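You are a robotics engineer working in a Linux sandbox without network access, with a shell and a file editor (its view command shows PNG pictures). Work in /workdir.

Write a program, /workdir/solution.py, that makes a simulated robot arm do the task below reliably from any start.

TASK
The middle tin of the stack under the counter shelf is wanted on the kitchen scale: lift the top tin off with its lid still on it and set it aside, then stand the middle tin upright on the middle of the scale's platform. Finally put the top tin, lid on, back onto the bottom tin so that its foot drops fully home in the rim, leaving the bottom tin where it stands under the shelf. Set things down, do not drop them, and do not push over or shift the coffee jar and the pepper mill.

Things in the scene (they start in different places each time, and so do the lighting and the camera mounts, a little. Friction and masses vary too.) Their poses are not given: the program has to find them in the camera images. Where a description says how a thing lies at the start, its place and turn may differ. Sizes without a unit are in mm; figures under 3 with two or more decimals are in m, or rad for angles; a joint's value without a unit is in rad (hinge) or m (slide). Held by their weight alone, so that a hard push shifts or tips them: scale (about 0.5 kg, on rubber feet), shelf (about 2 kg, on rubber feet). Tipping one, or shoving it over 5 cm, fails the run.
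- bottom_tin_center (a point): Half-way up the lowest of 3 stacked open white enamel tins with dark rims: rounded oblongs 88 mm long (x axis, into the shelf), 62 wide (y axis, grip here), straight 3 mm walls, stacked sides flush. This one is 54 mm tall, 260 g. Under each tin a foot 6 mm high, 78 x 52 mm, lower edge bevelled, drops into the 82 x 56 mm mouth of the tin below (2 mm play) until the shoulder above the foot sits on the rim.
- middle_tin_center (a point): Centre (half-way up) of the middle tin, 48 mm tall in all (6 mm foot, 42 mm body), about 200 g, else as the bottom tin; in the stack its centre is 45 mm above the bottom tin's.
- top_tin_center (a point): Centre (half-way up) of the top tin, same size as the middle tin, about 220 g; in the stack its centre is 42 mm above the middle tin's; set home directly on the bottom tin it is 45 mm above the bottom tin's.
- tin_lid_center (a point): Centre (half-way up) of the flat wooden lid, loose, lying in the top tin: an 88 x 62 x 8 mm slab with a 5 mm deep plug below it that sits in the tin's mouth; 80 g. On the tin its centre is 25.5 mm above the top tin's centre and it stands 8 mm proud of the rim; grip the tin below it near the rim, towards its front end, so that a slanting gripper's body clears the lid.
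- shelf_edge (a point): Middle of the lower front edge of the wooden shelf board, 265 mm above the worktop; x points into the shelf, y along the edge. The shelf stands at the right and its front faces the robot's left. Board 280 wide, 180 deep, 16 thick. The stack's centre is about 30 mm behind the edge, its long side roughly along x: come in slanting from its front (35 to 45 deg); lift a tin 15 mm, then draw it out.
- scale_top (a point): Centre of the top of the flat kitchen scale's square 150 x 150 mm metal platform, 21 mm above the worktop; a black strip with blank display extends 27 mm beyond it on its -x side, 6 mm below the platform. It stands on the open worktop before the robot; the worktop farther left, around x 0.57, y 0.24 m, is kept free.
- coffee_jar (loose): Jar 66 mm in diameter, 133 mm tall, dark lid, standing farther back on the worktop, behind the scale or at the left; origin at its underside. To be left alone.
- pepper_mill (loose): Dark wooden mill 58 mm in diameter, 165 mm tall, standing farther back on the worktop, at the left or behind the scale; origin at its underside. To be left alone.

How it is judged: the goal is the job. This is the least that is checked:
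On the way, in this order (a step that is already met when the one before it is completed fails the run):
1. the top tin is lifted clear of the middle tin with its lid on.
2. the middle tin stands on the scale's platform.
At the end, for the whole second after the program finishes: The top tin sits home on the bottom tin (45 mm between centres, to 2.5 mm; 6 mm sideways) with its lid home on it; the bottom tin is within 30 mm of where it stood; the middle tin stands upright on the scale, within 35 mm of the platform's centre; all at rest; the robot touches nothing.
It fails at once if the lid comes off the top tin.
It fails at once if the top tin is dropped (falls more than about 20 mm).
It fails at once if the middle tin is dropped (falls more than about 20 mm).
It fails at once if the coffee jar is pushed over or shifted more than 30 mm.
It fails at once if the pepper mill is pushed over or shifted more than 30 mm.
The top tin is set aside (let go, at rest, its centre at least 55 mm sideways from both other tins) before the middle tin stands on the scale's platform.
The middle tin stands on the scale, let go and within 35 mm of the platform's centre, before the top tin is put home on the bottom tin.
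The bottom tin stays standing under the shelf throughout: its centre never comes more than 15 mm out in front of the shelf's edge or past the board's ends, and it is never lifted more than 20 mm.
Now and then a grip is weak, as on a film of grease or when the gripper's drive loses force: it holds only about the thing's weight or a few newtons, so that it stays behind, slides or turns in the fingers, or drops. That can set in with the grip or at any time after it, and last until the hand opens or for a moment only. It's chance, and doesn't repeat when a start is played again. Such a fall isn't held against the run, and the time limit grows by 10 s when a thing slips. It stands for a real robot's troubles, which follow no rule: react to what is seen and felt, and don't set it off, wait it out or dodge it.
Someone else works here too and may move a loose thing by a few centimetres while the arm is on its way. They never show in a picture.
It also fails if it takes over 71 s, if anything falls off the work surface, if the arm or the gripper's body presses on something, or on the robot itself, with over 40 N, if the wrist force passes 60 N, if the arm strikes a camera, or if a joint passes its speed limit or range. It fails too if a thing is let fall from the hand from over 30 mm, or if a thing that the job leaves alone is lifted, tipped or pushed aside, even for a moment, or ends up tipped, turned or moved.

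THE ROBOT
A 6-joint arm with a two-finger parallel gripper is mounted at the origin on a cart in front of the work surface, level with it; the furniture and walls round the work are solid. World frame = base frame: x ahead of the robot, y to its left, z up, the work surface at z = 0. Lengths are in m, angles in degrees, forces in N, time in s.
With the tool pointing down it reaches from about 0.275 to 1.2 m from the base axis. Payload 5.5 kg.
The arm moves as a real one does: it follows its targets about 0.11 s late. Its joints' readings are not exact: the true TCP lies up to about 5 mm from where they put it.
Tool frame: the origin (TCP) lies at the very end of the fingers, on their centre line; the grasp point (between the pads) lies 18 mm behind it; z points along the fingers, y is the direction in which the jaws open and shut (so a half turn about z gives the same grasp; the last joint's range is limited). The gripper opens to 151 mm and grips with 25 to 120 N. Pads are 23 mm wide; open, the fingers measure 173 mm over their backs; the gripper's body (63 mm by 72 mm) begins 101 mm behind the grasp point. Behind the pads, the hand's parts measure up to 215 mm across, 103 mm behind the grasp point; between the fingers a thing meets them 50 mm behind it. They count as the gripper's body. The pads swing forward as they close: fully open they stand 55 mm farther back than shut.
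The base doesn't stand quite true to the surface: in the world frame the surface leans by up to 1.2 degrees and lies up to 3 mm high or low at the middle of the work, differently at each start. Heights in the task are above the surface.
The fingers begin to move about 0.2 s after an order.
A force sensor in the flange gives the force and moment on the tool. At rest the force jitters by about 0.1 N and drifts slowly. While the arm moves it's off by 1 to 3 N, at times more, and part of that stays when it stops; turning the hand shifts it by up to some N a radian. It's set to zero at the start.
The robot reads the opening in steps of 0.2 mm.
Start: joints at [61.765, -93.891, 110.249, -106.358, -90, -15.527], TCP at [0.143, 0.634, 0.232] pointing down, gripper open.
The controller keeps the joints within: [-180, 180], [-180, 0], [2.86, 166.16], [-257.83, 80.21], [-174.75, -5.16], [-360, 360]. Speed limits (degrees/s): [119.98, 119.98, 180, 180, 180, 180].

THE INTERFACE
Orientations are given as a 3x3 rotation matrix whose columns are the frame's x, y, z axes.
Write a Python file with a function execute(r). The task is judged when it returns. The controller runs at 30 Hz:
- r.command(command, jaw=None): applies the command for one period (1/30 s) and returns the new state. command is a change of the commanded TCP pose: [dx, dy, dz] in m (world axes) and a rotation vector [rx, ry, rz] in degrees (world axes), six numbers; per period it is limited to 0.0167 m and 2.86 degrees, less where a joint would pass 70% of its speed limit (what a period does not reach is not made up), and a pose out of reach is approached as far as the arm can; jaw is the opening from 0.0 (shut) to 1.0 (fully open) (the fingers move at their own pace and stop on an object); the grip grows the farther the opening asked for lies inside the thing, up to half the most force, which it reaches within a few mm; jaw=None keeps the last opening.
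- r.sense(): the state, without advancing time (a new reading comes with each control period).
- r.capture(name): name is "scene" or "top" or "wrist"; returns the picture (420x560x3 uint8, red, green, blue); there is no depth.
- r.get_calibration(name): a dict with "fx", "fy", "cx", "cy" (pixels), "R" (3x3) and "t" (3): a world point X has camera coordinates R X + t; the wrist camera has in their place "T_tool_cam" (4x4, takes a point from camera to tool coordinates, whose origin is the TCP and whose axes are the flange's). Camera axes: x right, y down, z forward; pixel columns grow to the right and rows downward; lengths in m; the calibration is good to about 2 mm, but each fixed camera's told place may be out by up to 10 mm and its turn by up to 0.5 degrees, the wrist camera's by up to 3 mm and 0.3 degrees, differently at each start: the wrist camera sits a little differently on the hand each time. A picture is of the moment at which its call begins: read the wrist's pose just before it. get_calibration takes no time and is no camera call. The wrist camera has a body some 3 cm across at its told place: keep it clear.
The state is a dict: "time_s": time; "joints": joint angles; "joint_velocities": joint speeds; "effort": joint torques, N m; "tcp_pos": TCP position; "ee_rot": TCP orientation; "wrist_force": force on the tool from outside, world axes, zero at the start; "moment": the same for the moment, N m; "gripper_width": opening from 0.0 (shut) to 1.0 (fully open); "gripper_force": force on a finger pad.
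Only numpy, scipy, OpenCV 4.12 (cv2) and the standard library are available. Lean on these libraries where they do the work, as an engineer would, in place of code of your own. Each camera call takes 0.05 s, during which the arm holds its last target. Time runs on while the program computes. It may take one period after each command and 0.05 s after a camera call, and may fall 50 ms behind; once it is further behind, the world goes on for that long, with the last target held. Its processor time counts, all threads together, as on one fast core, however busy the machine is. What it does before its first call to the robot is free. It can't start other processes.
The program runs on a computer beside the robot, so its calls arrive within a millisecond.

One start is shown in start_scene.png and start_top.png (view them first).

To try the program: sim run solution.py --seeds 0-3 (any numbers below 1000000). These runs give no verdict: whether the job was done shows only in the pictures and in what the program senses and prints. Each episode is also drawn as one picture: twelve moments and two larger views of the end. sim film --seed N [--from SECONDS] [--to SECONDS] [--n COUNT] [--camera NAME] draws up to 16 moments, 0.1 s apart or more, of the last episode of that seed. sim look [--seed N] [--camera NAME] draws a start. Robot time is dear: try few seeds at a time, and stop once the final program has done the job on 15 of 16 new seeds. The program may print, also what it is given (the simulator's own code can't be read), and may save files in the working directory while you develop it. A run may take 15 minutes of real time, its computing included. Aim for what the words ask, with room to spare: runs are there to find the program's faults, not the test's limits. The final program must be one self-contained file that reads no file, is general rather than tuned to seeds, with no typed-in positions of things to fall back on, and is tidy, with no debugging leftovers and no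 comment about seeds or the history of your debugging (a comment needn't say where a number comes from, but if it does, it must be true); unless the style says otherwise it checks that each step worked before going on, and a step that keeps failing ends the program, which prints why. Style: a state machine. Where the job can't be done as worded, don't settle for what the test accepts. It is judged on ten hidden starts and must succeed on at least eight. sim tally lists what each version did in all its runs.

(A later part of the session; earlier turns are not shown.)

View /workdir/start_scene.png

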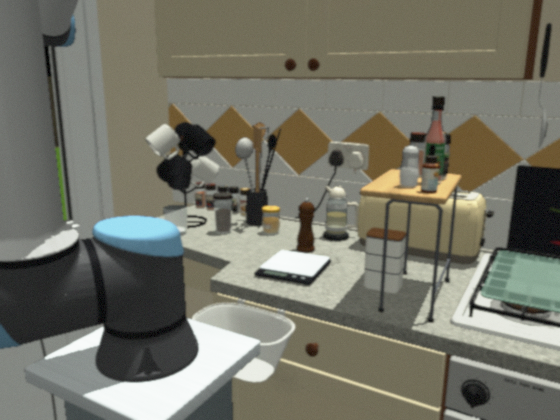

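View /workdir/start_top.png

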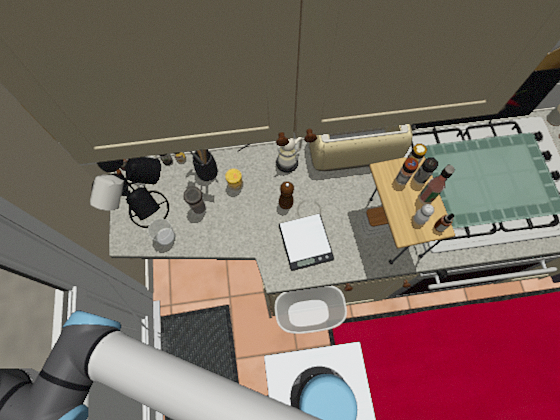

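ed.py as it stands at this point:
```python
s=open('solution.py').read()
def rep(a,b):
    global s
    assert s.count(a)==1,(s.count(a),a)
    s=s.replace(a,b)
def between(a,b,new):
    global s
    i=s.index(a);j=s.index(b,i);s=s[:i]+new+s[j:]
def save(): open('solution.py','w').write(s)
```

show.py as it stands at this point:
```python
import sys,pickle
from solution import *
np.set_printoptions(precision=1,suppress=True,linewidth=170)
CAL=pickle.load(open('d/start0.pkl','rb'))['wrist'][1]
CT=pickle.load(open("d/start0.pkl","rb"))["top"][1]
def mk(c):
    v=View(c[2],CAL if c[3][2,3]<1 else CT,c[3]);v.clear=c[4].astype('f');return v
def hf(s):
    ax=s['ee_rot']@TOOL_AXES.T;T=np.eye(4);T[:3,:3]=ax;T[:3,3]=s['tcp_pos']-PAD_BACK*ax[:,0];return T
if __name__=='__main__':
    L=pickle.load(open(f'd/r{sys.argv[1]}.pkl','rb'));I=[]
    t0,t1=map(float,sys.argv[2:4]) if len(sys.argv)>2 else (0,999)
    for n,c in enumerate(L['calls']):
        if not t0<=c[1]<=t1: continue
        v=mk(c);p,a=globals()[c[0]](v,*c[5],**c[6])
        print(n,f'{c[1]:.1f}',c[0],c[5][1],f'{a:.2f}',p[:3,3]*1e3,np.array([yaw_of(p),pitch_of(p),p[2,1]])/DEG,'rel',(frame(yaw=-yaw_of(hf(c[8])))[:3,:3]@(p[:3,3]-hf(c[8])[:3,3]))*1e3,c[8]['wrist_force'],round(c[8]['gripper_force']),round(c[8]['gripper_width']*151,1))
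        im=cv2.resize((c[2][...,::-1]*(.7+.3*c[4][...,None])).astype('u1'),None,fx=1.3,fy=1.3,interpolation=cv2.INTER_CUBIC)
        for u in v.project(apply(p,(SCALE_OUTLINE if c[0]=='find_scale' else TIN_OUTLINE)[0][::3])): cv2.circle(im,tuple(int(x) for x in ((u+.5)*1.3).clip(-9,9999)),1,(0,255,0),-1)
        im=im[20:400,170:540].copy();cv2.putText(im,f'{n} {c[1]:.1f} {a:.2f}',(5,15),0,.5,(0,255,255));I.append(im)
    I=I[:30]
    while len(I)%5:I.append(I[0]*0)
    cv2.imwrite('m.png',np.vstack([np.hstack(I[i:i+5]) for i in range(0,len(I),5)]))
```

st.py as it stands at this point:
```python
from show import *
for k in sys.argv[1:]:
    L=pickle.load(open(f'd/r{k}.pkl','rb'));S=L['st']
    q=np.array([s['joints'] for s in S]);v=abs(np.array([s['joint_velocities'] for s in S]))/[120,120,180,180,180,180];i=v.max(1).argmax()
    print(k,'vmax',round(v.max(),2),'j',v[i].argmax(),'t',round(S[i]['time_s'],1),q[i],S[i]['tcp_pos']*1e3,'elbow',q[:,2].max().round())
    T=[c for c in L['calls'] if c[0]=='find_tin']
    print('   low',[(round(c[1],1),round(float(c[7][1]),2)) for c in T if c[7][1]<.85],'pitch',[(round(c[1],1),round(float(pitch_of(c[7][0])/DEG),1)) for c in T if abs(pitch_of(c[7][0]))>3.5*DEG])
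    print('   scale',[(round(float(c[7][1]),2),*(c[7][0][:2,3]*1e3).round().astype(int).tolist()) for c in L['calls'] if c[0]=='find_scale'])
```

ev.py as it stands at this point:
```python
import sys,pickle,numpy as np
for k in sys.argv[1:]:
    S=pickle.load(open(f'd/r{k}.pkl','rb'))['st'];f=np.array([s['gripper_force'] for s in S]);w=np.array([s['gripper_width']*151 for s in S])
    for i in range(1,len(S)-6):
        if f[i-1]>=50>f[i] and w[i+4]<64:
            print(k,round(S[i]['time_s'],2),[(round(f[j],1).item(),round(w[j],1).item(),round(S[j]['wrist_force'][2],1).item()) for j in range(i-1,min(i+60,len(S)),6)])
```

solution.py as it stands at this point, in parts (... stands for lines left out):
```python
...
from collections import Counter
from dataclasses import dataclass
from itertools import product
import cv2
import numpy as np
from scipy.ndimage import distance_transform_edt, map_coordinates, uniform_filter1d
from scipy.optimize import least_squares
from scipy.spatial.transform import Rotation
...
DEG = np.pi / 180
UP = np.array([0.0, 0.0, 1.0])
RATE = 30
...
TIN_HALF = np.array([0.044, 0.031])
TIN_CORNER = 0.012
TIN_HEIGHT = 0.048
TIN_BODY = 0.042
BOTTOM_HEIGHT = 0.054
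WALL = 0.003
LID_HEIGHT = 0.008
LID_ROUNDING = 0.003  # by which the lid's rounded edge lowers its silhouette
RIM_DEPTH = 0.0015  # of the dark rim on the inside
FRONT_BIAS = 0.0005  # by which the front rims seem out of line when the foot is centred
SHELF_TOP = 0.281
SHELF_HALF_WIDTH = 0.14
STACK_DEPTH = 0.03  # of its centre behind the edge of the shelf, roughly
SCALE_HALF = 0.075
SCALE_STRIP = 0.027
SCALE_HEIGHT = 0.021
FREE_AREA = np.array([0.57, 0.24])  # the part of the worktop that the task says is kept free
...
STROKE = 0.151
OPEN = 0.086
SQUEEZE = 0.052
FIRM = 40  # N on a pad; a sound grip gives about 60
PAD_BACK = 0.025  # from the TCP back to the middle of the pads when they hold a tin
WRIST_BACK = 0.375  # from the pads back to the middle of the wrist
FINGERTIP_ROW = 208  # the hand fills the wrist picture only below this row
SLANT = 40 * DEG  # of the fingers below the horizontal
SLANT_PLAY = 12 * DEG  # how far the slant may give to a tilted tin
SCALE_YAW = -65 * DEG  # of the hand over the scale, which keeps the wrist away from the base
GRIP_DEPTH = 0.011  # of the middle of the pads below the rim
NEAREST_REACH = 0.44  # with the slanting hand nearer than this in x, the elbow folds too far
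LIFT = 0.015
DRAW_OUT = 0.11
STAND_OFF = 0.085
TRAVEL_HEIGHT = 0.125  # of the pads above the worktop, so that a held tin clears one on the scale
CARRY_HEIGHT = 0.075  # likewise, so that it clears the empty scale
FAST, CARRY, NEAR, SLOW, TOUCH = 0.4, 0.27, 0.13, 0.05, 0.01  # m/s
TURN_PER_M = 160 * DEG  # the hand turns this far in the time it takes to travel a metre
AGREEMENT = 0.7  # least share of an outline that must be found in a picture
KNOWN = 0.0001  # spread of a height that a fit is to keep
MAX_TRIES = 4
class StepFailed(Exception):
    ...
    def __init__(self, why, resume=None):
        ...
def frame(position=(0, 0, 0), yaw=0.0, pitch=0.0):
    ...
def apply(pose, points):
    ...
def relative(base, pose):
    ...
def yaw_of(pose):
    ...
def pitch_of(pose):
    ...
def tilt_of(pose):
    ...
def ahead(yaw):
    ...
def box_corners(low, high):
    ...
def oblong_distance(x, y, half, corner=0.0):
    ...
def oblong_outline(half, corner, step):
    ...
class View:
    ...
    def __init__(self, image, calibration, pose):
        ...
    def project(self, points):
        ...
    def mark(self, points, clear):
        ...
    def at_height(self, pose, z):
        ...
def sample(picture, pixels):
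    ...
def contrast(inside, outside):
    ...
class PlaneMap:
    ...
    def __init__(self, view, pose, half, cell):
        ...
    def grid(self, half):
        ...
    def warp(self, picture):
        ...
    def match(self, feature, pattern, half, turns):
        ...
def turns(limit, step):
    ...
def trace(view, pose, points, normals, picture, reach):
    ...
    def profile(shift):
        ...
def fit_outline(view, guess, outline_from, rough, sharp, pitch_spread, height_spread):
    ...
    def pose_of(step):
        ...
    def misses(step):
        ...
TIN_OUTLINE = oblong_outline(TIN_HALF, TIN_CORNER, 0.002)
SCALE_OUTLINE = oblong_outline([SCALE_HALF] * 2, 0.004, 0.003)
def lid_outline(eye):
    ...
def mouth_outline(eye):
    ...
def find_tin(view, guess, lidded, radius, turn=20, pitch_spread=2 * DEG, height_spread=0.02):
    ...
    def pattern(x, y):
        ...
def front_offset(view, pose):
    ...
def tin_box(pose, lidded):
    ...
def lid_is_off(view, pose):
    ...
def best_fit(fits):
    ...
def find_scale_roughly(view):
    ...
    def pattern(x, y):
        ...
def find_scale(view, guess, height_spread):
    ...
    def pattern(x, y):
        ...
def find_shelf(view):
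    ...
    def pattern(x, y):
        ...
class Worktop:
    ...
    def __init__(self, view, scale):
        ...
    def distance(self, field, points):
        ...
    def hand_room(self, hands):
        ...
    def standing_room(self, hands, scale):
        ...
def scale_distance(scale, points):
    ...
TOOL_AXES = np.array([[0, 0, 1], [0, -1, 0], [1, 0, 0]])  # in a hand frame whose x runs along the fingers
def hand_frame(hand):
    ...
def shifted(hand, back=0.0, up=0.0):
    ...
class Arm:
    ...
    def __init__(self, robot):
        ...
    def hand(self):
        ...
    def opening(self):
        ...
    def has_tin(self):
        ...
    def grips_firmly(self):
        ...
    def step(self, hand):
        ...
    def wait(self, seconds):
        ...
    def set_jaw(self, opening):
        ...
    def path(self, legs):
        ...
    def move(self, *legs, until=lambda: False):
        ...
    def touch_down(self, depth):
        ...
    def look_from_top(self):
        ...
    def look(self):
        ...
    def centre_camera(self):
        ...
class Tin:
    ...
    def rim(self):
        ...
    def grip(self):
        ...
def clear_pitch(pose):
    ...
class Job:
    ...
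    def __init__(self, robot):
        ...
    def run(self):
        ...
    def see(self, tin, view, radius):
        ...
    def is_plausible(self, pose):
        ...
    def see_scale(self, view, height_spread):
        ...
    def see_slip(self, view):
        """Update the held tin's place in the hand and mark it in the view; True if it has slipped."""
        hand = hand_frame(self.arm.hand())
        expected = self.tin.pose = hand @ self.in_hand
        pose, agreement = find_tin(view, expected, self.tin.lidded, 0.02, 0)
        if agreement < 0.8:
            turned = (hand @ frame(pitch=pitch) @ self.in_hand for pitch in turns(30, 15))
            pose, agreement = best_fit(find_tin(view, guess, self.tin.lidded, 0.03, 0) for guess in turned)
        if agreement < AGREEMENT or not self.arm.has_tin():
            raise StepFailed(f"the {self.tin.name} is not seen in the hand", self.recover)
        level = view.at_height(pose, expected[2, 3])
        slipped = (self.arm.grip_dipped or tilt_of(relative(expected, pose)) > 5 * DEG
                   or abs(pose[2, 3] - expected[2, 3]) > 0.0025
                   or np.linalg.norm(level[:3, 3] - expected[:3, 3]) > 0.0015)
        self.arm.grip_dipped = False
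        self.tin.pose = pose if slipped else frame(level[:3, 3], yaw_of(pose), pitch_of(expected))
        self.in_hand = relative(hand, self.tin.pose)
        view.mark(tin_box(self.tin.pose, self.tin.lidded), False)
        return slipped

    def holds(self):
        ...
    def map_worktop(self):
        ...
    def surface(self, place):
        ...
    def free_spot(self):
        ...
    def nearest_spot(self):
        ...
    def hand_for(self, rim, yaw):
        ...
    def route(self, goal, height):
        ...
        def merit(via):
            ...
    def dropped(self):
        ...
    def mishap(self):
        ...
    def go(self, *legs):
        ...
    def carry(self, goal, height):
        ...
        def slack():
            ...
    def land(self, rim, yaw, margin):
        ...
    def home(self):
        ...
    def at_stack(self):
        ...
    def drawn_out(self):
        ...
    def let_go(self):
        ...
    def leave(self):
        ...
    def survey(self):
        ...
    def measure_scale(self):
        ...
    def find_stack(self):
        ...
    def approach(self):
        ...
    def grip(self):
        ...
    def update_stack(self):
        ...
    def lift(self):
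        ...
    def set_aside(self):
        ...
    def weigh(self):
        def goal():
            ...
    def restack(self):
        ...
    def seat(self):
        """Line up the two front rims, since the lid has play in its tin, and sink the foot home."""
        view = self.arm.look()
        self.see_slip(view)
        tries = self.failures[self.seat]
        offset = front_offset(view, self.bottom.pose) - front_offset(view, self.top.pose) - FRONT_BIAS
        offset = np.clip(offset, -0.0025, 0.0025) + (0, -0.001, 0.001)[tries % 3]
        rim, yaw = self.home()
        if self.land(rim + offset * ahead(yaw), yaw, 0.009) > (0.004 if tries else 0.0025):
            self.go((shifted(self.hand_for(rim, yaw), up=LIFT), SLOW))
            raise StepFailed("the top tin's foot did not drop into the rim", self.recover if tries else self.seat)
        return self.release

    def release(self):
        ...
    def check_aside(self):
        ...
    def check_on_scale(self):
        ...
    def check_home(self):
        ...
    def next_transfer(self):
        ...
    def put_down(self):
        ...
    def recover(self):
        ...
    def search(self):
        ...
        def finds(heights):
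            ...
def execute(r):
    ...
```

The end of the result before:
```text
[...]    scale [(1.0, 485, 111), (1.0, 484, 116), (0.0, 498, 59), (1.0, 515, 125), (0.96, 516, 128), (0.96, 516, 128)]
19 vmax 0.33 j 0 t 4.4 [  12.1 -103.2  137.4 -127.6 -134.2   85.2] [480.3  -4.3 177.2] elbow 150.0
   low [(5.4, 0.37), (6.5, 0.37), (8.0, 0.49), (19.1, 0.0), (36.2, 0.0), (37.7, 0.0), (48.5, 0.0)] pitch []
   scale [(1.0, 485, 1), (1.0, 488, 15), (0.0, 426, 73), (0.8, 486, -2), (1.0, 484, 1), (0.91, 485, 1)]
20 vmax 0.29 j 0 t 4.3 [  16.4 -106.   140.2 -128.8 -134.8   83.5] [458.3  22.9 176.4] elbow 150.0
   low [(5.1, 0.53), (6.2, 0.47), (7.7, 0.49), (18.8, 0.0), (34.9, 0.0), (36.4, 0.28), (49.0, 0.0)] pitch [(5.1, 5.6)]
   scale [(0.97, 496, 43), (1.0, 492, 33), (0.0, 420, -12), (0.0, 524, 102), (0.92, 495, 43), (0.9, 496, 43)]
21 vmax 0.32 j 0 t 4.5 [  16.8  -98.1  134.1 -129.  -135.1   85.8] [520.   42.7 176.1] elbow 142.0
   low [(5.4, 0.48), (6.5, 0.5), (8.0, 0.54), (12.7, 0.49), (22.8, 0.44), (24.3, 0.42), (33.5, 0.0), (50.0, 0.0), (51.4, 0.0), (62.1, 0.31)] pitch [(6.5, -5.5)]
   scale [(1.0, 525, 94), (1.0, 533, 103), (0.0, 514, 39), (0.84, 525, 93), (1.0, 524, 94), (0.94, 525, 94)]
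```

```bash
cd /workdir; sed -i "s/if not t0<=c\[1\]<=t1: continue/if not t0<=c[1]<=t1 or c[6].get('height_spread')==.002: continue/" show.py; sed -i "s/if c\[0\]=='find_tin'\]/if c[0]=='find_tin' and c[6].get('height_spread')!=.002]/" st.py; python3 show.py 20 | grep True; python3 show.py 21 6 20
```

View /workdir/m.png

```text
2 5.1 find_tin True 1.00 [ 552.4 -184.6  140.1] [-70.6  -2.1   0.2] rel [120.9  56.5 -46.9] [ 4.5 -7.   3.6] 0 86.1
5 6.2 find_tin True 1.00 [ 550.8 -184.3  140. ] [-70.5  -2.    0.4] rel [ 89.7  -1.4 -38.8] [ 4.7 -6.7  3.6] 0 86.1
7 7.7 find_tin True 1.00 [ 549.4 -182.6  141.7] [-70.6  -1.8   0.3] rel [ 3.6 -0.8 12.8] [ 4.7 -6.4  3.4] 0 86.1
9 8.9 find_tin True 0.96 [ 549.6 -182.6  142.5] [-70.8  -1.2   0.2] rel [ 5.5  0.  11.7] [ 4.6 -6.7  5.7] 64 61.1
10 9.7 find_tin True 0.95 [ 549.3 -182.4  144.7] [-70.8  -1.    0.1] rel [ 5.6  0.  11.6] [ 4.9 -6.9  0.3] 64 61.1
11 10.5 find_tin True 0.95 [ 549.3 -182.4  155. ] [-70.8   1.8   0.2] rel [5.6 0.1 9.9] [ 4.8 -6.8 -0.1] 65 60.9
13 12.0 find_tin True 0.98 [514.6 -84.1 155.1] [-70.7   1.7   0.2] rel [5.6 0.  9.9] [ 4.7 -7.2  0.1] 65 60.9
14 14.3 find_tin True 0.99 [579.9 239.7  83.2] [-35.1   1.7   0.2] rel [ 5.3 -0.2 10.7] [ 4.6 -4.8  0.2] 65 60.9
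15 16.8 find_tin True 0.99 [580.1 239.9  50.1] [-35.    1.6   0.1] rel [ 5.3 -0.2 10.8] [ 5.1 -5.2  3.4] 65 60.9
16 18.8 find_tin True 1.00 [579.9 240.7  47.6] [-34.8  -1.4  -0.1] rel [ 89.7   0.3 -51.7] [ 4.6 -4.7  3.8] 0 86.1
30 34.9 find_tin True 1.00 [579.9 240.7  47.7] [-34.9  -1.4  -0.2] rel [ 92.7   0.1 -41.2] [ 4.4 -5.4  3.6] 0 86.1
32 36.4 find_tin True 1.00 [578.9 240.4  48. ] [-34.9  -1.4  -0.1] rel [ 7.  -0.6  9.1] [ 4.2 -4.6  3.7] 0 86.1
34 37.0 find_tin True 0.98 [579.7 240.6  48.1] [-34.9  -1.4  -0. ] rel [ 7.4 -0.2  9. ] [ 3.7 -4.5  6.7] 64 61.1
35 37.8 find_tin True 0.99 [579.3 240.6  50.5] [-34.9  -1.3  -0. ] rel [ 7.4 -0.2  8.9] [ 4.3 -4.8 -0.1] 64 61.1
36 38.6 find_tin True 0.99 [579.4 240.6  62.4] [-35.   -1.5  -0. ] rel [ 7.4 -0.2  8.8] [ 4.3 -4.9 -0.3] 64 61.1
37 41.0 find_tin True 0.98 [506.2 -60.8 136.9] [-70.   -0.9   0. ] rel [ 7.3 -0.   8.7] [ 4.6 -6.5  0.4] 64 61.1
39 42.8 find_tin True 1.00 [ 551.8 -184.   112.3] [-70.6  -1.4  -0.1] rel [ 7.3 -0.1  9.1] [ 4.7 -6.3  0.3] 64 61.1
40 42.8 find_tin True 1.00 [ 551.8 -184.   112.3] [-70.5  -1.3  -0. ] rel [ 7.3 -0.1  9.2] [ 4.7 -6.3  0.3] 64 61.1
41 44.5 find_tin True 0.99 [ 552.2 -184.   101.5] [-70.4  -1.4  -0.1] rel [ 7.3 -0.1  9.1] [ 4.5 -8.   3.8] 64 61.1
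42 45.3 find_tin True 1.00 [ 552.  -183.9  112.2] [-70.3  -1.5  -0.1] rel [ 7.4 -0.1  8.9] [ 4.7 -6.9  0.2] 64 61.1
43 45.3 find_tin True 1.00 [ 552.  -183.9  112.1] [-70.3  -1.6  -0.1] rel [ 7.4 -0.1  8.8] [ 4.7 -6.9  0.2] 64 61.1
44 47.0 find_tin True 0.98 [ 552.  -183.6  101.4] [-70.3  -1.5  -0.1] rel [ 7.3 -0.1  8.9] [ 4.2 -7.6  3.7] 64 61.1
45 49.0 find_tin True 1.00 [ 553.  -184.6   98.9] [-70.1  -2.3   0.3] rel [ 93.7   0.4 -53.5] [ 4.6 -7.1  3.4] 0 86.1
5 6.5 find_tin True 1.00 [ 595.7 -247.2  141.9] [-87.1  -1.8  -0.6] rel [ 89.7  -0.1 -39. ] [-2.3 -3.9  1.9] 0 86.1
7 8.0 find_tin True 0.97 [ 595.1 -244.8  144. ] [-87.1  -1.1  -0.8] rel [ 3.2 -0.3 13.3] [-2.3 -3.4  1.9] 0 86.1
9 9.3 find_tin True 0.96 [ 595.2 -244.8  144.6] [-87.2  -0.7  -0.6] rel [ 5.7  0.1 11.5] [-2.  -3.7  4.7] 64 61.1
10 10.0 find_tin True 0.91 [ 594.8 -244.6  147. ] [-87.1  -0.5  -0.6] rel [ 5.7  0.1 11.5] [-2.5 -3.7 -1.5] 64 61.1
11 10.9 find_tin True 0.87 [ 594.9 -244.9  155.6] [-87.2   3.1  -0.6] rel [6.1 0.1 8.1] [-2.3 -3.7 -1.3] 65 60.9
12 12.7 find_tin True 0.99 [ 594.9 -243.8  145.2] [-87.    0.8  -0.7] rel [ 4.8 -0.   6.4] [-2.2 -3.9  2.2] 0 86.1
14 14.0 find_tin True 0.93 [ 595.  -244.2  145.4] [-87.2   0.7  -0.7] rel [ 6.4  0.1 10.8] [-1.9 -5.1  3. ] 64 61.1
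15 14.8 find_tin True 0.94 [ 594.7 -244.   147.5] [-87.3   0.8  -0.7] rel [ 6.5  0.1 10.5] [-2.3 -3.8 -1.3] 65 61.1
16 15.6 find_tin True 0.91 [ 594.7 -244.   159.4] [-87.1   0.7  -0.6] rel [ 6.5  0.1 10.5] [-2.1 -4.  -1.4] 64 61.1
17 15.6 find_scale 0.0001 0.84 [525.2  93.3  24.3] [-17.5   0.5  -0.9] rel [-334.1  -51.5 -124.6] [-2.1 -4.  -1.4] 64 61.1
18 17.1 find_tin True 0.97 [ 589.1 -139.1  162.4] [-87.1   2.3  -0.7] rel [ 5.3 -0.  13.4] [-2.  -3.8 -1.3] 64 61.1
19 18.3 find_tin True 0.97 [ 588.8 -134.2   77.8] [-87.    1.8  -1. ] rel [ 5.6  0.1 12.9] [-2.5 -4.3 -1. ] 64 61.1
```

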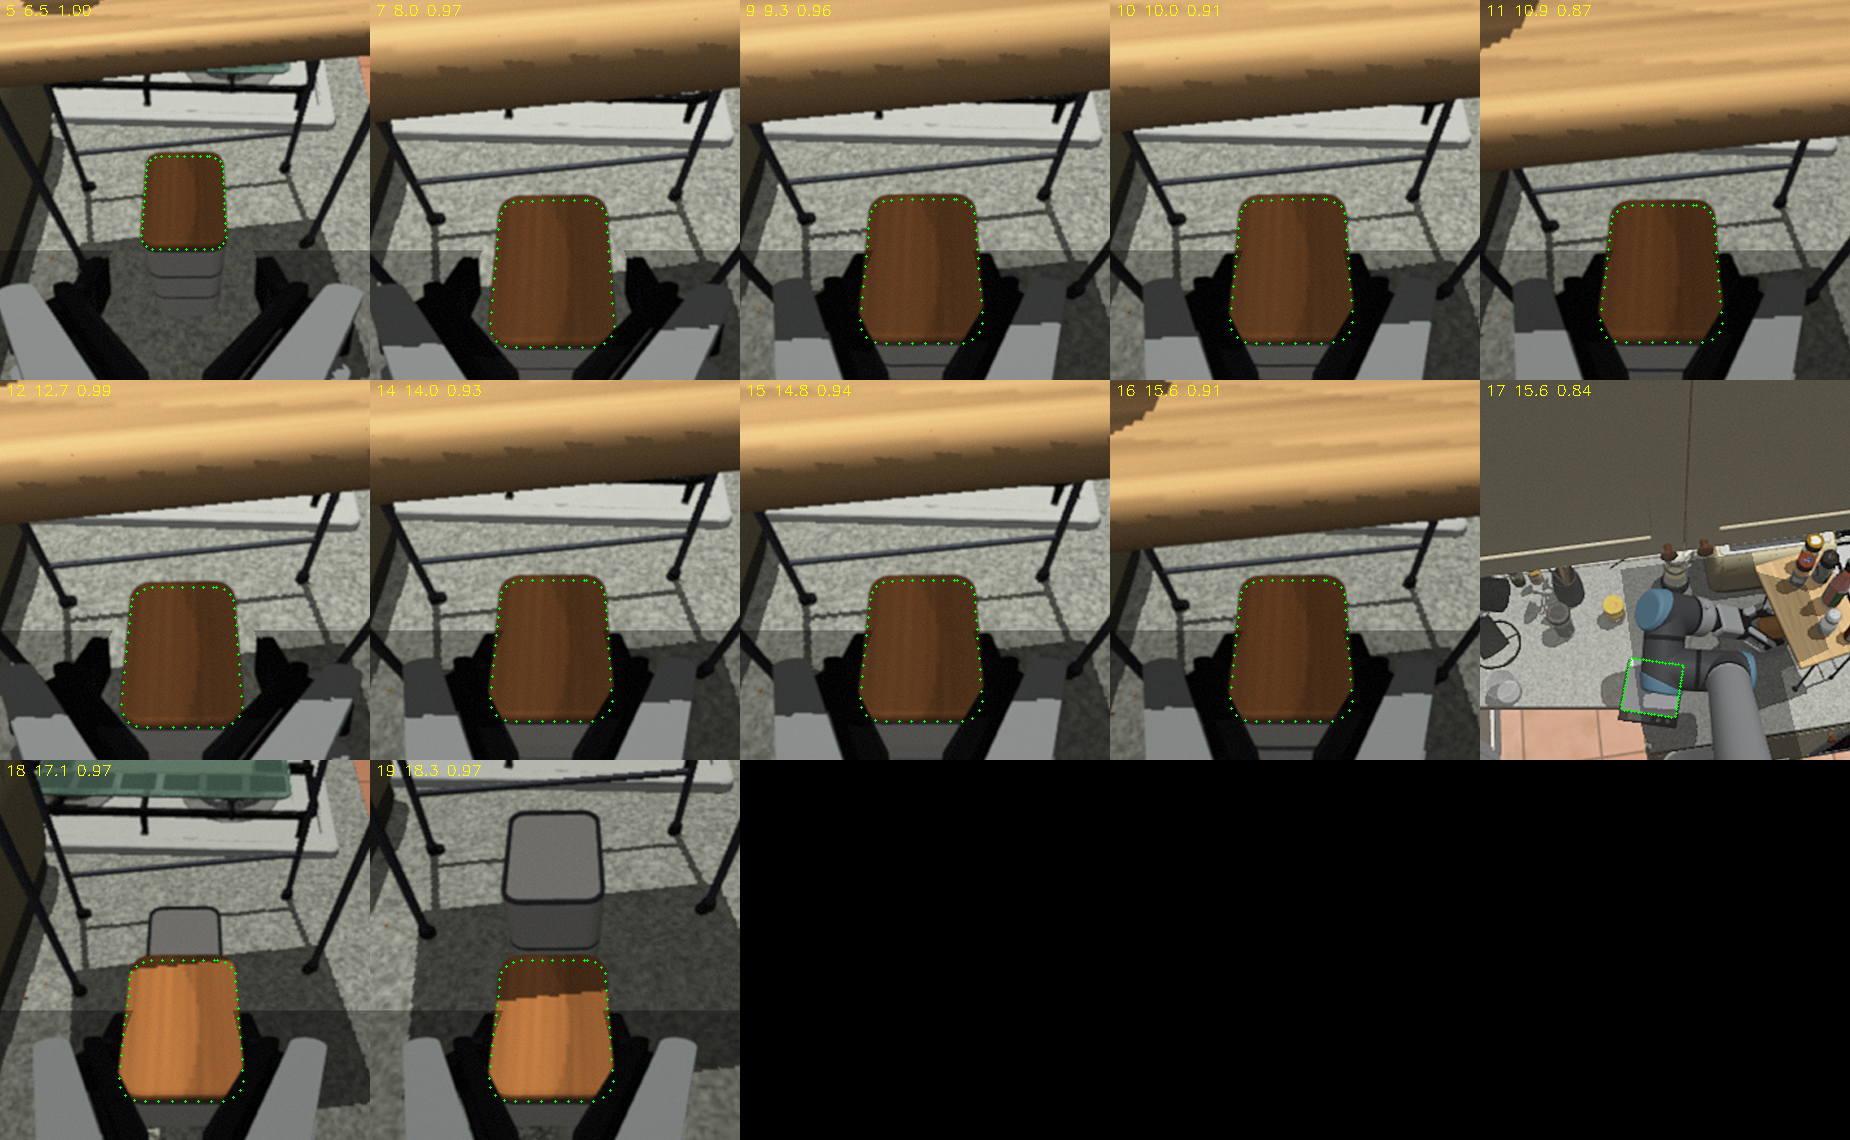

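```bash
cd /workdir; python3 - <<'E'
from ed import *
between('        slipped = (self.arm.grip_dipped','        self.arm.grip_dipped = False\n        self.tin.pose','''        # A change of light seems to move a tin along the line of sight, but hardly across it.
        along, across = pose[2, 3] - expected[2, 3], np.linalg.norm(level[:3, 3] - expected[:3, 3])
        slipped = (self.arm.grip_dipped or np.hypot(along / 0.004, across / 0.0014) > 1
                   or tilt_of(relative(expected, pose)) > 5 * DEG)
''')
rep('(0.004 if tries else 0.0025)','(0.005 if tries else 0.0025)')
rep('''        """Line up the two front rims, since the lid has play in its tin, and sink the foot home."""''','''        """Line up the two front rims, since the lid has play in its tin, and sink the foot home.

        A landing that is slightly high twice over is left for `check_home` to judge.
        """''')
save()
E
python3 - <<'E'
from show import *
for k in range(1,22):
    C=[c for c in pickle.load(open(f'd/r{k}.pkl','rb'))['calls'] if c[0]=='find_tin' and c[5][1] and c[8]['gripper_force']>10]
    c=C[0];v=mk(c);col=c[2][:160,260:280].astype(float).mean(1);row=np.argmax(col[:,0]-col[:,2]<.25*col[:,0])
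    d=v.pose[:3,:3]@[0,(row-208)/294.3,1];p=c[7][0];e=v.pose[:3,3]+d*(p[2,3]+.127-v.pose[2,3])/d[2]
    print(k,row,round((p[:3,3]-e)@ahead(yaw_of(p))*1e3),end=' | ')
E
```

```text
1 90 26 | 2 92 27 | 3 83 24 | 4 97 30 | 5 77 20 | 6 103 32 | 7 85 24 | 8 103 32 | 9 100 31 | 10 92 27 | 11 91 27 | 12 93 29 | 13 84 24 | 14 103 32 | 15 87 24 | 16 99 30 | 17 81 22 | 18 103 33 | 19 87 25 | 20 95 29 | 21 97 29 |
```

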